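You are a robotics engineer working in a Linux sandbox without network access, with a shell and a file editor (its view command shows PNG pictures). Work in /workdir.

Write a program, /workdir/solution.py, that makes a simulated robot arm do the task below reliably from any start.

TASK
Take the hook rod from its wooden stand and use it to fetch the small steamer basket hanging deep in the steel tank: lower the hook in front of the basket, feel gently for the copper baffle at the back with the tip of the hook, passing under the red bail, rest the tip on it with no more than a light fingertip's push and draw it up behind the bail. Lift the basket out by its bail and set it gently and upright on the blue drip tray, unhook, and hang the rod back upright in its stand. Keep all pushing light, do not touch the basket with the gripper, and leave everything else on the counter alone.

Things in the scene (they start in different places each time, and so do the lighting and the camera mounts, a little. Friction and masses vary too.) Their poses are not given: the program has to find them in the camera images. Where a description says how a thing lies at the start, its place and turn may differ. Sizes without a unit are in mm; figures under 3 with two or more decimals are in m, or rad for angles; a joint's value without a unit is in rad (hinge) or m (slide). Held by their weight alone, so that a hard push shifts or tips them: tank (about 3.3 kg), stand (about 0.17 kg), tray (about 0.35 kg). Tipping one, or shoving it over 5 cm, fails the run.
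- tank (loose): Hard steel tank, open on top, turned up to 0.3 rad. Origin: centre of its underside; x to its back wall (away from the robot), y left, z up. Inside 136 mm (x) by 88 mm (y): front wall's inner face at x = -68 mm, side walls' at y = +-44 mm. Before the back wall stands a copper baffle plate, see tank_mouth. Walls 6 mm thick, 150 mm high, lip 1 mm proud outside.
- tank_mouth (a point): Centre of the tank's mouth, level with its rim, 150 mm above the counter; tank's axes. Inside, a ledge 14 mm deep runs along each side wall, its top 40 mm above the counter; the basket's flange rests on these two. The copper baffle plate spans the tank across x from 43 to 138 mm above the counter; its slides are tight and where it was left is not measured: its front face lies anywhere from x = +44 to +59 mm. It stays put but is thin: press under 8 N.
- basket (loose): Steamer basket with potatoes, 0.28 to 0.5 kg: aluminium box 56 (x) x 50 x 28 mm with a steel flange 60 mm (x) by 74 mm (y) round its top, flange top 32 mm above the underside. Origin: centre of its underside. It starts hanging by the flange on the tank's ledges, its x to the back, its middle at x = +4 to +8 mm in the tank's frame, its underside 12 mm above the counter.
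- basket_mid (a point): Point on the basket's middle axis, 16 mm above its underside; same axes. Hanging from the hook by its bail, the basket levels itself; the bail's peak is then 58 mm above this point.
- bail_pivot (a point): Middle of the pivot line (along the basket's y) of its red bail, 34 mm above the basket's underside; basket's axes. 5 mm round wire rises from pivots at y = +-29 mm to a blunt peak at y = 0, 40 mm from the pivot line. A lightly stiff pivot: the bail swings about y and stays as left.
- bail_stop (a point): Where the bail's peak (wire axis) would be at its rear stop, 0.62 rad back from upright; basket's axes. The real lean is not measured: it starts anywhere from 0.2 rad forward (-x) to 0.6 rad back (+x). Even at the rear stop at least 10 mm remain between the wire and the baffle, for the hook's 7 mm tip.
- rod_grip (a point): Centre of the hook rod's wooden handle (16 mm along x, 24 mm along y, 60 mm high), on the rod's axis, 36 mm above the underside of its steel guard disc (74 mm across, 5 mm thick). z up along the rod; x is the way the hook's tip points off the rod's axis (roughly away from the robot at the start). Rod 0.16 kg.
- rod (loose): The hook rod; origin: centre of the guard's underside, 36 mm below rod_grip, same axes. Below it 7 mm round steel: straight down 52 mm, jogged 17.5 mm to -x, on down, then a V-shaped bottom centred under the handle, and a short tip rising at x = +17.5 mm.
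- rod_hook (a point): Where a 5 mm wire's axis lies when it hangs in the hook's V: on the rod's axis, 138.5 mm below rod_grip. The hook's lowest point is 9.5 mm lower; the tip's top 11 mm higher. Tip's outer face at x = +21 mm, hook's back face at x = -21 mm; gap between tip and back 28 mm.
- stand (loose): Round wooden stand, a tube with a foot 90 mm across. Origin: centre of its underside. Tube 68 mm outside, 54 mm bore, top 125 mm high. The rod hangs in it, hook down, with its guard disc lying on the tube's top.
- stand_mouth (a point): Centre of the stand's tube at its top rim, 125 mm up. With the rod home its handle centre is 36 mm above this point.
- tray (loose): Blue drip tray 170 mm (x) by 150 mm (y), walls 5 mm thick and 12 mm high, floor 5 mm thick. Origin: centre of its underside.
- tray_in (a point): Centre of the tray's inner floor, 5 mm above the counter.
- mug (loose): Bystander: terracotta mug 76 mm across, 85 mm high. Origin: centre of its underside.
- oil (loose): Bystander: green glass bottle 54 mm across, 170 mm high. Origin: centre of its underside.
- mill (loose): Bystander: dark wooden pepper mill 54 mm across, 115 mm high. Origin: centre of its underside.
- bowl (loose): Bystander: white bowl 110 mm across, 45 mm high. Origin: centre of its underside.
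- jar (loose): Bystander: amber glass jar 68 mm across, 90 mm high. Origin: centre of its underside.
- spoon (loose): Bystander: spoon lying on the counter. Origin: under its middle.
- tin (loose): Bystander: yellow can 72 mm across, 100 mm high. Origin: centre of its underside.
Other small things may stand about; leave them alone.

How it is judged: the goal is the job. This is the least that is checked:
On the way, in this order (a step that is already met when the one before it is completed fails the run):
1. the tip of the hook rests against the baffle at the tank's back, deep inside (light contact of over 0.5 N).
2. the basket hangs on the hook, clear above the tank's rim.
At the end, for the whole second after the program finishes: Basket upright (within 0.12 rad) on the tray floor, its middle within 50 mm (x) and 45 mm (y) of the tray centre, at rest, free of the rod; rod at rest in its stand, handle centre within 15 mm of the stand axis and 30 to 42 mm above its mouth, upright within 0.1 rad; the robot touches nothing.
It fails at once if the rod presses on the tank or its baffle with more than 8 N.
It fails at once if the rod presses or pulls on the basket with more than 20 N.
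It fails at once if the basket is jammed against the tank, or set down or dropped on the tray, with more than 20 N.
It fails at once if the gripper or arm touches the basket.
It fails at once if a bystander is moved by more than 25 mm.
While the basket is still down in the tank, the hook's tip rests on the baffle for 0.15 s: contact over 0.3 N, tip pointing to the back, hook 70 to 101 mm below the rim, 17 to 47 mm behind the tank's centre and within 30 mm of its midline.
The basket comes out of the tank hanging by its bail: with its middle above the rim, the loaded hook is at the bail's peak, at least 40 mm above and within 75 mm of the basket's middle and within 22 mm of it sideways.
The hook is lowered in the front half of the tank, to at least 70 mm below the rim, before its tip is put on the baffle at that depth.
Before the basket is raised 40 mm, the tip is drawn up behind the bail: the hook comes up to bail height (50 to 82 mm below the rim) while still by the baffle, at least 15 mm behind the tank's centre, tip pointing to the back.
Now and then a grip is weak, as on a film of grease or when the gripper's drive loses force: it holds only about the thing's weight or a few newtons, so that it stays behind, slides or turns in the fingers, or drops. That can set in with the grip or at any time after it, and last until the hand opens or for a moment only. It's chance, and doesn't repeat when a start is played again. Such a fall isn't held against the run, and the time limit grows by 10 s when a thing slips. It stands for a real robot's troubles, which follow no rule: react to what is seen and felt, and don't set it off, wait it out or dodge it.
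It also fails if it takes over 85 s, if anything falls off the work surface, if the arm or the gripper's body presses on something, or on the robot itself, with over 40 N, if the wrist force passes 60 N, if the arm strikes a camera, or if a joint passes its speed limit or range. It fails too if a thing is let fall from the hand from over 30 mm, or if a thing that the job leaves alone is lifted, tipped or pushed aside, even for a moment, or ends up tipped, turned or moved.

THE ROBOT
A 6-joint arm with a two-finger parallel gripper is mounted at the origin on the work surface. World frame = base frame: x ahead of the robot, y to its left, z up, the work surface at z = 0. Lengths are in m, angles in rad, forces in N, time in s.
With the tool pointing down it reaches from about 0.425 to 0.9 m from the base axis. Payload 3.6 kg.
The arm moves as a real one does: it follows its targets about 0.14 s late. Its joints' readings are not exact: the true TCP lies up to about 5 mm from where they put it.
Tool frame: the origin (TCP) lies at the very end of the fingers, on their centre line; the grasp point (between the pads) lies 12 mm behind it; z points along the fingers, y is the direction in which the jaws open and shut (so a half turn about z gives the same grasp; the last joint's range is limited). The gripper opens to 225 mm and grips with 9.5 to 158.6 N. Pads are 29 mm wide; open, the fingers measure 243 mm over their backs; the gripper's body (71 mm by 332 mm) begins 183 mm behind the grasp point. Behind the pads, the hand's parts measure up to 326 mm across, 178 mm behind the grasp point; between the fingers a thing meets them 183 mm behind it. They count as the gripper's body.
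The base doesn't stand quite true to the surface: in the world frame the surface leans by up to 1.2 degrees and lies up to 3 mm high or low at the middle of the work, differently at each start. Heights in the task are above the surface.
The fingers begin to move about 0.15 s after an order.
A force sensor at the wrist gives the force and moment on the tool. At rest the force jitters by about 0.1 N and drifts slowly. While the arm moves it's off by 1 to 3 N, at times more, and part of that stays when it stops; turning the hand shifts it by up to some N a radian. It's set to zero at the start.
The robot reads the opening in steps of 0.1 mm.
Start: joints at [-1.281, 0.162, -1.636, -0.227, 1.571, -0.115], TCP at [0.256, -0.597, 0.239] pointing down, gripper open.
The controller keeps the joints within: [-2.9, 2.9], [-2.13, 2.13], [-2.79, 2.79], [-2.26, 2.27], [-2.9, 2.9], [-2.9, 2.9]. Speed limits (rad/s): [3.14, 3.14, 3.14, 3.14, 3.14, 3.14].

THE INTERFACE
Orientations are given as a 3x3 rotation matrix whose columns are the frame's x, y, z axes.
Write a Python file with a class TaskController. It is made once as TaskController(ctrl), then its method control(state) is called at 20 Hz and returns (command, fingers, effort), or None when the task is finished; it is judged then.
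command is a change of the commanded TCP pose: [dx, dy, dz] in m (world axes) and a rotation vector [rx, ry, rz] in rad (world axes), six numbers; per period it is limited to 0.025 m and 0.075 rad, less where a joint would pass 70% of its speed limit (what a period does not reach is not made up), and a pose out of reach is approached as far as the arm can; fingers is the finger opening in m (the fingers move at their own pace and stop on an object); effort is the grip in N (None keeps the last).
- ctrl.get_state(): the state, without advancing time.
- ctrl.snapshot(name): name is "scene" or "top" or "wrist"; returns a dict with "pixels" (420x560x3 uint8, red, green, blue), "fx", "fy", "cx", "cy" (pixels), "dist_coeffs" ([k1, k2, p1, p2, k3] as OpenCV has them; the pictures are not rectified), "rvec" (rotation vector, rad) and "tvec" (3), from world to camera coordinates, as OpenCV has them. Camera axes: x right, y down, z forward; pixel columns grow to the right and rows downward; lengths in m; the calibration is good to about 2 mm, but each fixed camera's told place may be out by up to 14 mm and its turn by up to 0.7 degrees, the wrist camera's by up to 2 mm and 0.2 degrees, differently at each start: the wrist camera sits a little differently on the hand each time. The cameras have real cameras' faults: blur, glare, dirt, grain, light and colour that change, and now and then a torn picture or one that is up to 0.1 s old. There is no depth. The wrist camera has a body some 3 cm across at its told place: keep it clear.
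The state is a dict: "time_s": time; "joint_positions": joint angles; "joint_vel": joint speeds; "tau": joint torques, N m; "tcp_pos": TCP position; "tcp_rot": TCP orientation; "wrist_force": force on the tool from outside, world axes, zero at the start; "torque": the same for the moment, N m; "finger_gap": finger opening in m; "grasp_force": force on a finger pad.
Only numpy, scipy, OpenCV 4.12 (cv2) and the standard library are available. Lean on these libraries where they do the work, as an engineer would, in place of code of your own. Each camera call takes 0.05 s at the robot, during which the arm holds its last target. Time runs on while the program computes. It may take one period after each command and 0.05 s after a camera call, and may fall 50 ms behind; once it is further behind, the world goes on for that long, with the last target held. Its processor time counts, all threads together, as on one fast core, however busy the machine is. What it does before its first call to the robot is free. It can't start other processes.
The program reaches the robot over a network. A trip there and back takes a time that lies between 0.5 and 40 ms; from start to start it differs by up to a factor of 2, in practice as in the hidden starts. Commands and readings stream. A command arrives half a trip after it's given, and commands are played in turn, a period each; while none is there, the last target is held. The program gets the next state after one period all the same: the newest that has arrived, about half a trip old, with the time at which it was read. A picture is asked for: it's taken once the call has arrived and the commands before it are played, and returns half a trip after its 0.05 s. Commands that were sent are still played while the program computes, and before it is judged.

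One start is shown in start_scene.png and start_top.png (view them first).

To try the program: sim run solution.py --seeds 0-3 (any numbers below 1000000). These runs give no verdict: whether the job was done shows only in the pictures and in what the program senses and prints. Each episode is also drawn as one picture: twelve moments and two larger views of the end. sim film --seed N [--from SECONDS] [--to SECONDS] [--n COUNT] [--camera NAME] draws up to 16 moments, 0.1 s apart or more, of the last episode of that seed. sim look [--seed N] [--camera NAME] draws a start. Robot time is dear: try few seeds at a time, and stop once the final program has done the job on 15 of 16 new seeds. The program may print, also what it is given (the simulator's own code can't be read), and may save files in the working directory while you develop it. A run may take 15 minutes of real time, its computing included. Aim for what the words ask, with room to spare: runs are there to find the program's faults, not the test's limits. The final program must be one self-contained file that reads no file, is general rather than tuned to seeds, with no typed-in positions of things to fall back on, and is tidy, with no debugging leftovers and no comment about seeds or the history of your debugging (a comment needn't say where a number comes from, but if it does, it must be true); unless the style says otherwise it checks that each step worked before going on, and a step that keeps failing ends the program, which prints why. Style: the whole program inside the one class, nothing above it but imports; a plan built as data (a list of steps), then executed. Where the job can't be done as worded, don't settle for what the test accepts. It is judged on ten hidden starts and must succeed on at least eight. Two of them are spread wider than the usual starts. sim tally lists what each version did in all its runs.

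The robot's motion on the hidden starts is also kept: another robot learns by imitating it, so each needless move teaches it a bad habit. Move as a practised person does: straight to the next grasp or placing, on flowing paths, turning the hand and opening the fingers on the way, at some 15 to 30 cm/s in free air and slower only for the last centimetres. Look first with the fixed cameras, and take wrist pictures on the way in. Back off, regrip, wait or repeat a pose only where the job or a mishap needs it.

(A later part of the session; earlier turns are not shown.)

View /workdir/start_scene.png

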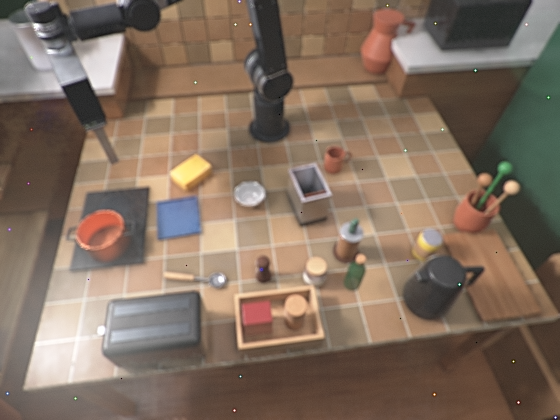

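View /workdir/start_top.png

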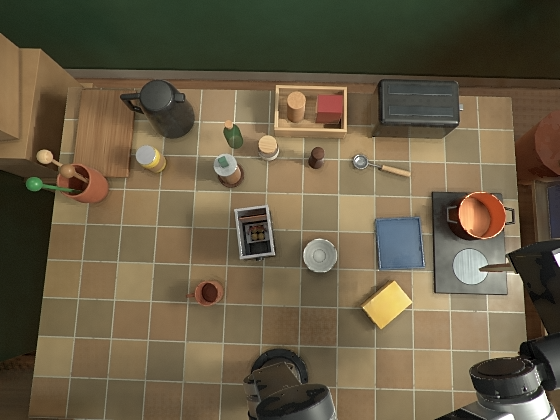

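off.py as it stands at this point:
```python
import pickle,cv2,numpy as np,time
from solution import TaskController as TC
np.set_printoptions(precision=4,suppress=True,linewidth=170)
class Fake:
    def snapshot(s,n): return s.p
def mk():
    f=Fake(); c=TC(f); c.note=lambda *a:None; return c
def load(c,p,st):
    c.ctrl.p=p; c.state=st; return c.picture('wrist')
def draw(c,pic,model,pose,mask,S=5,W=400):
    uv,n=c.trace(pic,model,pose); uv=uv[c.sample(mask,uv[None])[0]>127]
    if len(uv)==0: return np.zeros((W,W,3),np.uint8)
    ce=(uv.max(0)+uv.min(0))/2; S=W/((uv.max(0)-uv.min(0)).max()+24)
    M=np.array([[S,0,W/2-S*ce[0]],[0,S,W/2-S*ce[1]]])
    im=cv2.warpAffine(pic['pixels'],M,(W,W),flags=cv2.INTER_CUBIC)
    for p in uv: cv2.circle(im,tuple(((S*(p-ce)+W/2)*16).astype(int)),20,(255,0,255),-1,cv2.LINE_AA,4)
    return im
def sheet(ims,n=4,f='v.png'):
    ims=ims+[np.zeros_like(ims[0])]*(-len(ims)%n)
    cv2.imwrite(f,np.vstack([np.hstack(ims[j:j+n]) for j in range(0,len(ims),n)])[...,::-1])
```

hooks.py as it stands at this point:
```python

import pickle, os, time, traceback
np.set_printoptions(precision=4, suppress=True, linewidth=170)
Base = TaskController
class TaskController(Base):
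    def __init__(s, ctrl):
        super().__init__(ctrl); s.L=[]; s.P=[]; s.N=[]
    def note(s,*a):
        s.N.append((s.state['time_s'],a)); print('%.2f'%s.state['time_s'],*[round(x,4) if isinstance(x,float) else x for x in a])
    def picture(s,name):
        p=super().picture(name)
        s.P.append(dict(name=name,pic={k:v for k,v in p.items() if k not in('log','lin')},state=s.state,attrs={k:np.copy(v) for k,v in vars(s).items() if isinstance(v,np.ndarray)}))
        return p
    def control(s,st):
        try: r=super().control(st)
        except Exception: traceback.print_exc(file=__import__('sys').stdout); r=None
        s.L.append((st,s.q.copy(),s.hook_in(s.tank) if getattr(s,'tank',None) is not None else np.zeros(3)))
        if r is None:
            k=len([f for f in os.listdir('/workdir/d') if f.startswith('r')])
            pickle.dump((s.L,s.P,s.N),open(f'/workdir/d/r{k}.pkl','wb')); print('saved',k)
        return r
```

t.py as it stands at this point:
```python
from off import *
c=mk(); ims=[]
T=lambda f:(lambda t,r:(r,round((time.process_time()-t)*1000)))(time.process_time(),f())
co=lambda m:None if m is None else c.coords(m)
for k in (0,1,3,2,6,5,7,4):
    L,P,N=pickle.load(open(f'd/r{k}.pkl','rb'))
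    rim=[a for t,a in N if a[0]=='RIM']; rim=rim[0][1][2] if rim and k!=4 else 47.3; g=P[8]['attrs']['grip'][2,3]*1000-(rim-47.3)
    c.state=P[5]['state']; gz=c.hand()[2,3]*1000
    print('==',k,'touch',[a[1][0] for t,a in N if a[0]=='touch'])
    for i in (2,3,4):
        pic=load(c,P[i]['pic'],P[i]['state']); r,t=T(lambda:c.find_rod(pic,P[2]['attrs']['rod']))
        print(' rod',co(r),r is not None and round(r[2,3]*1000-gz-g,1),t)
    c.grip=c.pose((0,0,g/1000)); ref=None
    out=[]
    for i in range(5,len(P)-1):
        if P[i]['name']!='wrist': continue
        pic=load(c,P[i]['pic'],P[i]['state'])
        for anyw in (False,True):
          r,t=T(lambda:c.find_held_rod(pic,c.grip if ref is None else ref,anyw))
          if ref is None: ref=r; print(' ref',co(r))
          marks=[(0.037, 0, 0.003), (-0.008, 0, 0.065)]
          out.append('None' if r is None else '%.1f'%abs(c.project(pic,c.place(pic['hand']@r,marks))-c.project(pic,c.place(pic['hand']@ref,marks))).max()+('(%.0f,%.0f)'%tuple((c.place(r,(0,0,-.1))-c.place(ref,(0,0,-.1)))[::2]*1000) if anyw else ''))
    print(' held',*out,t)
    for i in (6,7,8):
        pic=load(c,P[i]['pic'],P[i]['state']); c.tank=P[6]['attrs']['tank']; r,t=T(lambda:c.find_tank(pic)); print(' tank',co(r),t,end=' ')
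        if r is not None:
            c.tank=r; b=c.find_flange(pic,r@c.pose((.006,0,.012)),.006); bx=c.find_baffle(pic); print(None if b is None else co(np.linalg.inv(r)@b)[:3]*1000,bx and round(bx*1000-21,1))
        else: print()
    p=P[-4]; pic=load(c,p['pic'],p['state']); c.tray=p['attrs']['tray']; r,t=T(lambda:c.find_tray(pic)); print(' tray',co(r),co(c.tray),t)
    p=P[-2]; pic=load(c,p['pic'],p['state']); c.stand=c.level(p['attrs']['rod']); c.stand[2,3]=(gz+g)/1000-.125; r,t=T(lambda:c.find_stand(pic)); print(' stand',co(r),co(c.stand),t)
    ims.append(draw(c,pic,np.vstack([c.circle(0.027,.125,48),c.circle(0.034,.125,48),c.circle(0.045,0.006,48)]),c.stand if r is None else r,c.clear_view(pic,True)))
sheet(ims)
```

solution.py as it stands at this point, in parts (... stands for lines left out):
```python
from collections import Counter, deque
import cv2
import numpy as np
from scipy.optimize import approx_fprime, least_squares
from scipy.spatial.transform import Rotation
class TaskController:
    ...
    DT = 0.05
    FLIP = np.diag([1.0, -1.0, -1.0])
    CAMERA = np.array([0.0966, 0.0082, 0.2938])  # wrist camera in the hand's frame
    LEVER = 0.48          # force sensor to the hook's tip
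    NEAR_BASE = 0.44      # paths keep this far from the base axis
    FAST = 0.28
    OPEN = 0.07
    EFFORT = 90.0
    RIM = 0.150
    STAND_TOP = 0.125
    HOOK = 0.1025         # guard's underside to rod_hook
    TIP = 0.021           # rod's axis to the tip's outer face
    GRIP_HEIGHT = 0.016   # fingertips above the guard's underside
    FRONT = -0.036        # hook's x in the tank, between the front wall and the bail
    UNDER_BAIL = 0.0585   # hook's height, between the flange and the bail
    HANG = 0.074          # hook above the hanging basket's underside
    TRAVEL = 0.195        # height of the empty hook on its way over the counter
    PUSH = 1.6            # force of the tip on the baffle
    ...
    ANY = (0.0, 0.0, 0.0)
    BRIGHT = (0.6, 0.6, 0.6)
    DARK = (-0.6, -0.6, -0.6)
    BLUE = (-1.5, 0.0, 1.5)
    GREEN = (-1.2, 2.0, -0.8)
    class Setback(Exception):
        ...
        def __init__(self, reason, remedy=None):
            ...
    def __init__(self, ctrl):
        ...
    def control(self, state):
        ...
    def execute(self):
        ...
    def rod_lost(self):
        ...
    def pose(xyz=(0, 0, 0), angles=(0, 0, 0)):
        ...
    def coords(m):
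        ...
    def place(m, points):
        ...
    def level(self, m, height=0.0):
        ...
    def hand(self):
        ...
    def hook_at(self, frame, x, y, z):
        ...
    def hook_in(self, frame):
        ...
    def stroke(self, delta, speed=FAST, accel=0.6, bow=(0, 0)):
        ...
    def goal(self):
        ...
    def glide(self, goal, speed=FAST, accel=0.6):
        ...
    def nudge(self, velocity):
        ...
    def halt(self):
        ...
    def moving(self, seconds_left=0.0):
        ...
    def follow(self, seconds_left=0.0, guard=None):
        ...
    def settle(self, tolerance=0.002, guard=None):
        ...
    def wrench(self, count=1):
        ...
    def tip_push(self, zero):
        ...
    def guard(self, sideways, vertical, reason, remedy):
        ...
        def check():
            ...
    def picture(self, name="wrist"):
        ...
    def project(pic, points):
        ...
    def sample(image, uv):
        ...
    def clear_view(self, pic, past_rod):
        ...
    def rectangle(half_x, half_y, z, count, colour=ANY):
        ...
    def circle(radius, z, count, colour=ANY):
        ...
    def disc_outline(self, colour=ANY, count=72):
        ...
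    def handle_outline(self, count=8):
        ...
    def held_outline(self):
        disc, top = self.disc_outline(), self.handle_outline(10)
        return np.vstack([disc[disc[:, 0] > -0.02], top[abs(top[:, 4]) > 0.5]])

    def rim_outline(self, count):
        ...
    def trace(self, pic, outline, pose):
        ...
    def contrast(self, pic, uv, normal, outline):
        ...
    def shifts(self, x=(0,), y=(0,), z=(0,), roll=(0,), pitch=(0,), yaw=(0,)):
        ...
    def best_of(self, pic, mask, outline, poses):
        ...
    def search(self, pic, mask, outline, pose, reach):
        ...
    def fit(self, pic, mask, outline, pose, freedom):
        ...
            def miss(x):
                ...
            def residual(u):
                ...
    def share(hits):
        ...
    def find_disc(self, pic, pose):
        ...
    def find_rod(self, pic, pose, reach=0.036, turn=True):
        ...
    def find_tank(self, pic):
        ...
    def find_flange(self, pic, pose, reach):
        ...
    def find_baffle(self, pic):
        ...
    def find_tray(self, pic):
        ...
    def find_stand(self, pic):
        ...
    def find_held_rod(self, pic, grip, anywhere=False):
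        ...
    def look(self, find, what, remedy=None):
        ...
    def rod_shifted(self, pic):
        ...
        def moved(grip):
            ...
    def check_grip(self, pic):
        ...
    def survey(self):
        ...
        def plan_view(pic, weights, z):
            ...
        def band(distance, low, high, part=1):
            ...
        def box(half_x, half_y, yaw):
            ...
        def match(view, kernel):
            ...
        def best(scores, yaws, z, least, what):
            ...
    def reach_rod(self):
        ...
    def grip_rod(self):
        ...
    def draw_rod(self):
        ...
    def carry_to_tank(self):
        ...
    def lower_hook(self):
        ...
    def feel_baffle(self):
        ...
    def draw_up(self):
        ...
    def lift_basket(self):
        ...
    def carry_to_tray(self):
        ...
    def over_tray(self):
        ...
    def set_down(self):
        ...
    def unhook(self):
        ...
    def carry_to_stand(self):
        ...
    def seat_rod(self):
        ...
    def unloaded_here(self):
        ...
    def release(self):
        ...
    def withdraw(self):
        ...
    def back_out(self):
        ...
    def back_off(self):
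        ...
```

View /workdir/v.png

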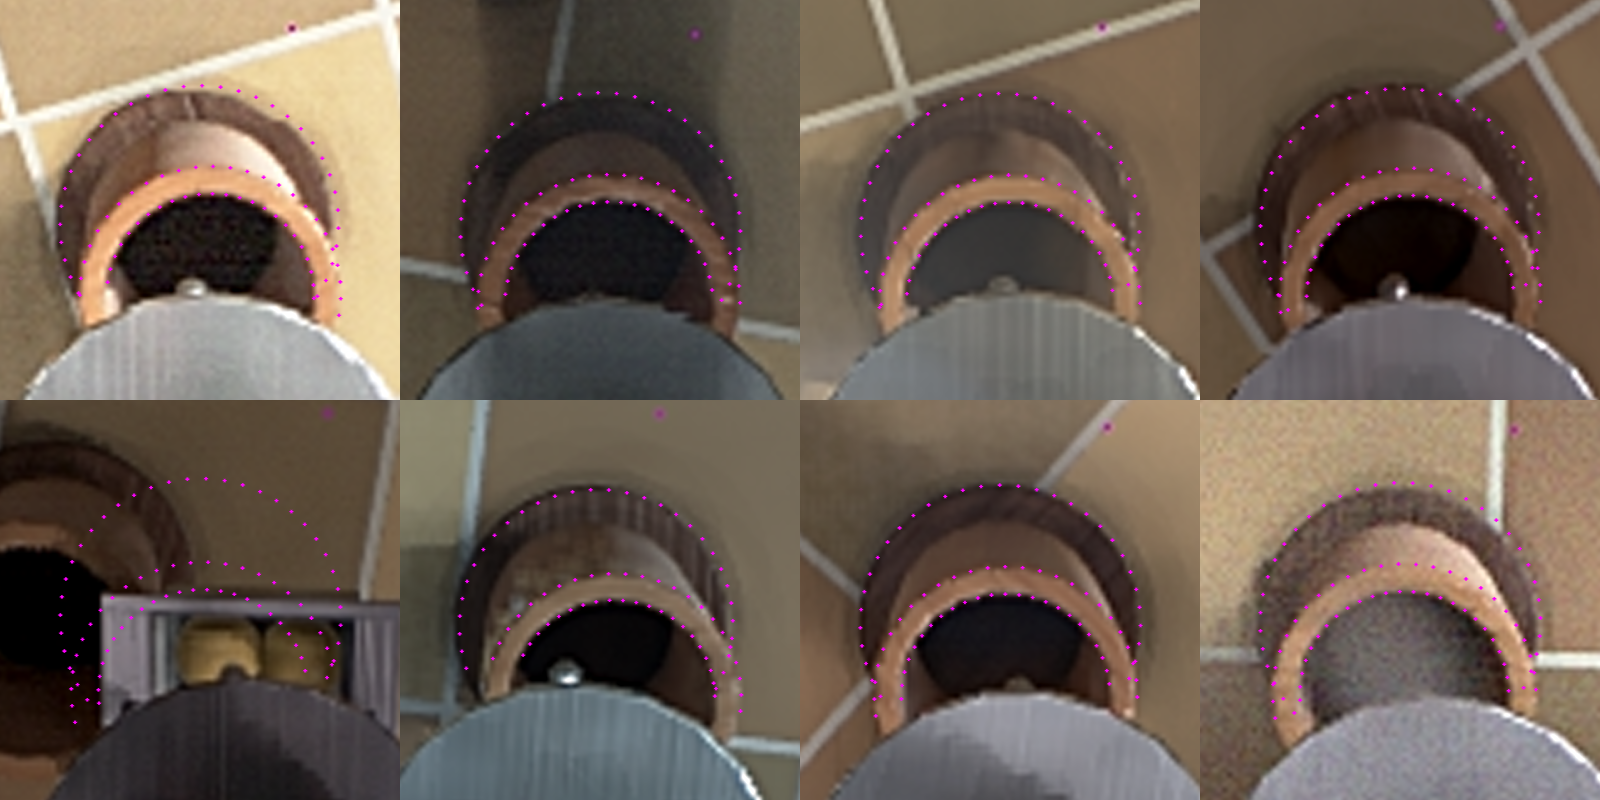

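```bash
cd /workdir; python3 - <<'E'
s=open('solution.py').read()
s=s.replace("top[abs(top[:, 4]) > 0.5]])","top[top[:, 4] < -0.5]])").replace("self.handle_outline(10)","self.handle_outline(16)")
open('solution.py','w').write(s)
E
cat > t2.py <<'E'
from off import *
c=mk(); ims=[]
for k in (0,1,3,2,6,5,7,4):
    L,P,N=pickle.load(open(f'd/r{k}.pkl','rb'))
    c.grip=c.pose((0,0,-.017)); ref=None; out=[]
    for i in range(5,len(P)-1):
        if P[i]['name']!='wrist': continue
        pic=load(c,P[i]['pic'],P[i]['state'])
        for anyw in (False,True):
          r=c.find_held_rod(pic,c.grip if ref is None else ref,anyw)
          if ref is None: ref=r; print(' ref',c.coords(r))
          marks=[(0.037, 0, 0.003), (-0.008, 0, 0.065)]
          out.append('None' if r is None else '%.1f/%.1f'%tuple(abs(c.project(pic,c.place(pic['hand']@r,marks))-c.project(pic,c.place(pic['hand']@ref,marks))).max(1)) if not anyw else '(%.0f,%.0f)'%tuple((c.place(r,(0,0,-.1))-c.place(ref,(0,0,-.1)))[::2]*1000))
    print(' held',*out)
    for i in (6,7,8):
        pic=load(c,P[i]['pic'],P[i]['state']); c.tank=P[6]['attrs']['tank']
        f=c.fit; 
        def spy(*a): 
            c.last=f(*a); return c.last
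        c.fit=spy; r=c.find_tank(pic); c.fit=f
        if r is None:
            print(k,i,[round(c.share(h),2) for h in c.last[1].reshape(8,-1)]); ims.append(draw(c,pic,c.rim_outline(20),c.last[0],c.clear_view(pic,True)))
sheet(ims)
E
python3 t2.py
```

View /workdir/v.png

```text
 ref [-0.0009 -0.0002 -0.017  -0.      0.0419 -0.    ]
 held 0.0/0.0 (-16,2) 0.8/0.6 (2,1) 1.0/0.7 (2,2) 0.7/0.6 (-14,6) 0.5/0.6 (-0,2) 1.2/0.5 (2,2) 0.6/0.7 (0,2) 0.5/0.6 (1,2) 1.3/0.3 (2,2)
0 6 [np.float64(1.0), np.float64(0.25), np.float64(0.0), np.float64(0.29), np.float64(0.05), np.float64(1.0), np.float64(0.0), np.float64(1.0)]
0 8 [np.float64(1.0), np.float64(0.47), np.float64(0.0), np.float64(0.65), np.float64(0.8), np.float64(1.0), np.float64(0.0), np.float64(0.95)]
 ref [-0.0007  0.0011 -0.0196 -0.      0.0215 -0.0001]
 held 0.0/0.0 (0,-1) 0.4/0.4 (2,-1) 0.8/0.3 (2,-1) 0.7/0.1 (1,2) 1.6/0.5 (4,-2) 0.9/0.2 (4,-3) 1.0/0.2 (2,2) 0.8/0.8 (2,1)
 ref [ 0.0004 -0.0008 -0.0182  0.0001 -0.0379  0.    ]
 held 0.0/0.0 (-5,-0) 0.5/0.5 (3,-2) 0.7/0.5 (-7,1) 0.6/0.9 (-6,-1) 1.3/0.2 (-5,-0) 0.8/1.9 (-7,-1) 0.2/0.3 (-7,-1) 0.8/0.5 (-5,0)
3 6 [np.float64(1.0), np.float64(0.36), np.float64(0.0), np.float64(0.92), np.float64(1.0), np.float64(1.0), np.float64(0.0), np.float64(1.0)]
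3 7 [np.float64(1.0), np.float64(0.29), np.float64(0.0), np.float64(0.93), np.float64(1.0), np.float64(1.0), np.float64(0.0), np.float64(0.94)]
 ref [-0.0011  0.     -0.0165  0.0001  0.0205 -0.    ]
 held 0.0/0.0 (-0,0) 0.5/0.7 (2,-1) 0.8/0.1 (2,0) 0.5/0.6 (2,0) 1.6/0.5 (3,1) 0.7/0.9 (0,-3) 0.2/0.3 (-1,2) 0.5/0.5 (-17,3)
2 7 [np.float64(1.0), np.float64(0.5), np.float64(0.0), np.float64(1.0), np.float64(1.0), np.float64(1.0), np.float64(0.0), np.float64(1.0)]
 ref [ 0.0002 -0.0004 -0.0148  0.      0.0002 -0.0001]
 held 0.0/0.0 (-1,2) 1.0/0.2 (1,3) 0.8/0.1 (2,0) 1.2/0.5 (1,4) 1.9/0.6 (1,8) 1.2/0.5 (2,3) 1.3/0.5 (3,3) 1.4/1.0 (1,4)
6 6 [np.float64(1.0), np.float64(0.2), np.float64(0.0), np.float64(1.0), np.float64(1.0), np.float64(1.0), np.float64(0.0), np.float64(1.0)]
 ref [-0.0013  0.0001 -0.017   0.     -0.0229  0.    ]
 held 0.0/0.0 (-7,0) 1.2/0.9 (2,-0) 1.0/1.2 (3,-0) 0.7/0.3 (4,-3) 0.4/0.3 (1,-1) 1.4/1.8 (4,0) 0.3/0.4 (-7,1) 0.6/0.6 (3,1)
5 7 [np.float64(1.0), np.float64(0.53), np.float64(0.0), np.float64(1.0), np.float64(1.0), np.float64(1.0), np.float64(0.0), np.float64(0.88)]
 ref [ 0.     -0.     -0.0154 -0.      0.0356 -0.0001]
 held 0.0/0.0 (9,2) 0.8/1.2 (2,2) 0.6/0.2 (1,3) 0.6/0.1 (1,2) 0.5/0.4 (-0,4) 0.5/0.2 (-0,4) 0.4/0.2 (9,3) 0.4/0.5 (9,2)
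7 6 [np.float64(1.0), np.float64(0.05), np.float64(0.0), np.float64(0.33), np.float64(1.0), np.float64(1.0), np.float64(0.0), np.float64(1.0)]
7 7 [np.float64(1.0), np.float64(0.33), np.float64(0.0), np.float64(0.88), np.float64(1.0), np.float64(1.0), np.float64(0.0), np.float64(1.0)]
 ref [ 0.     -0.0009 -0.0139  0.0001  0.0323  0.0001]
 held 0.0/0.0 (-1,3) 0.5/0.2 (1,3) 0.8/0.2 (1,3) 0.9/0.7 (3,1) 0.5/0.5 (1,1) 0.6/0.3 (0,3) 0.4/0.3 (0,4) 0.8/0.5 (1,3)
```

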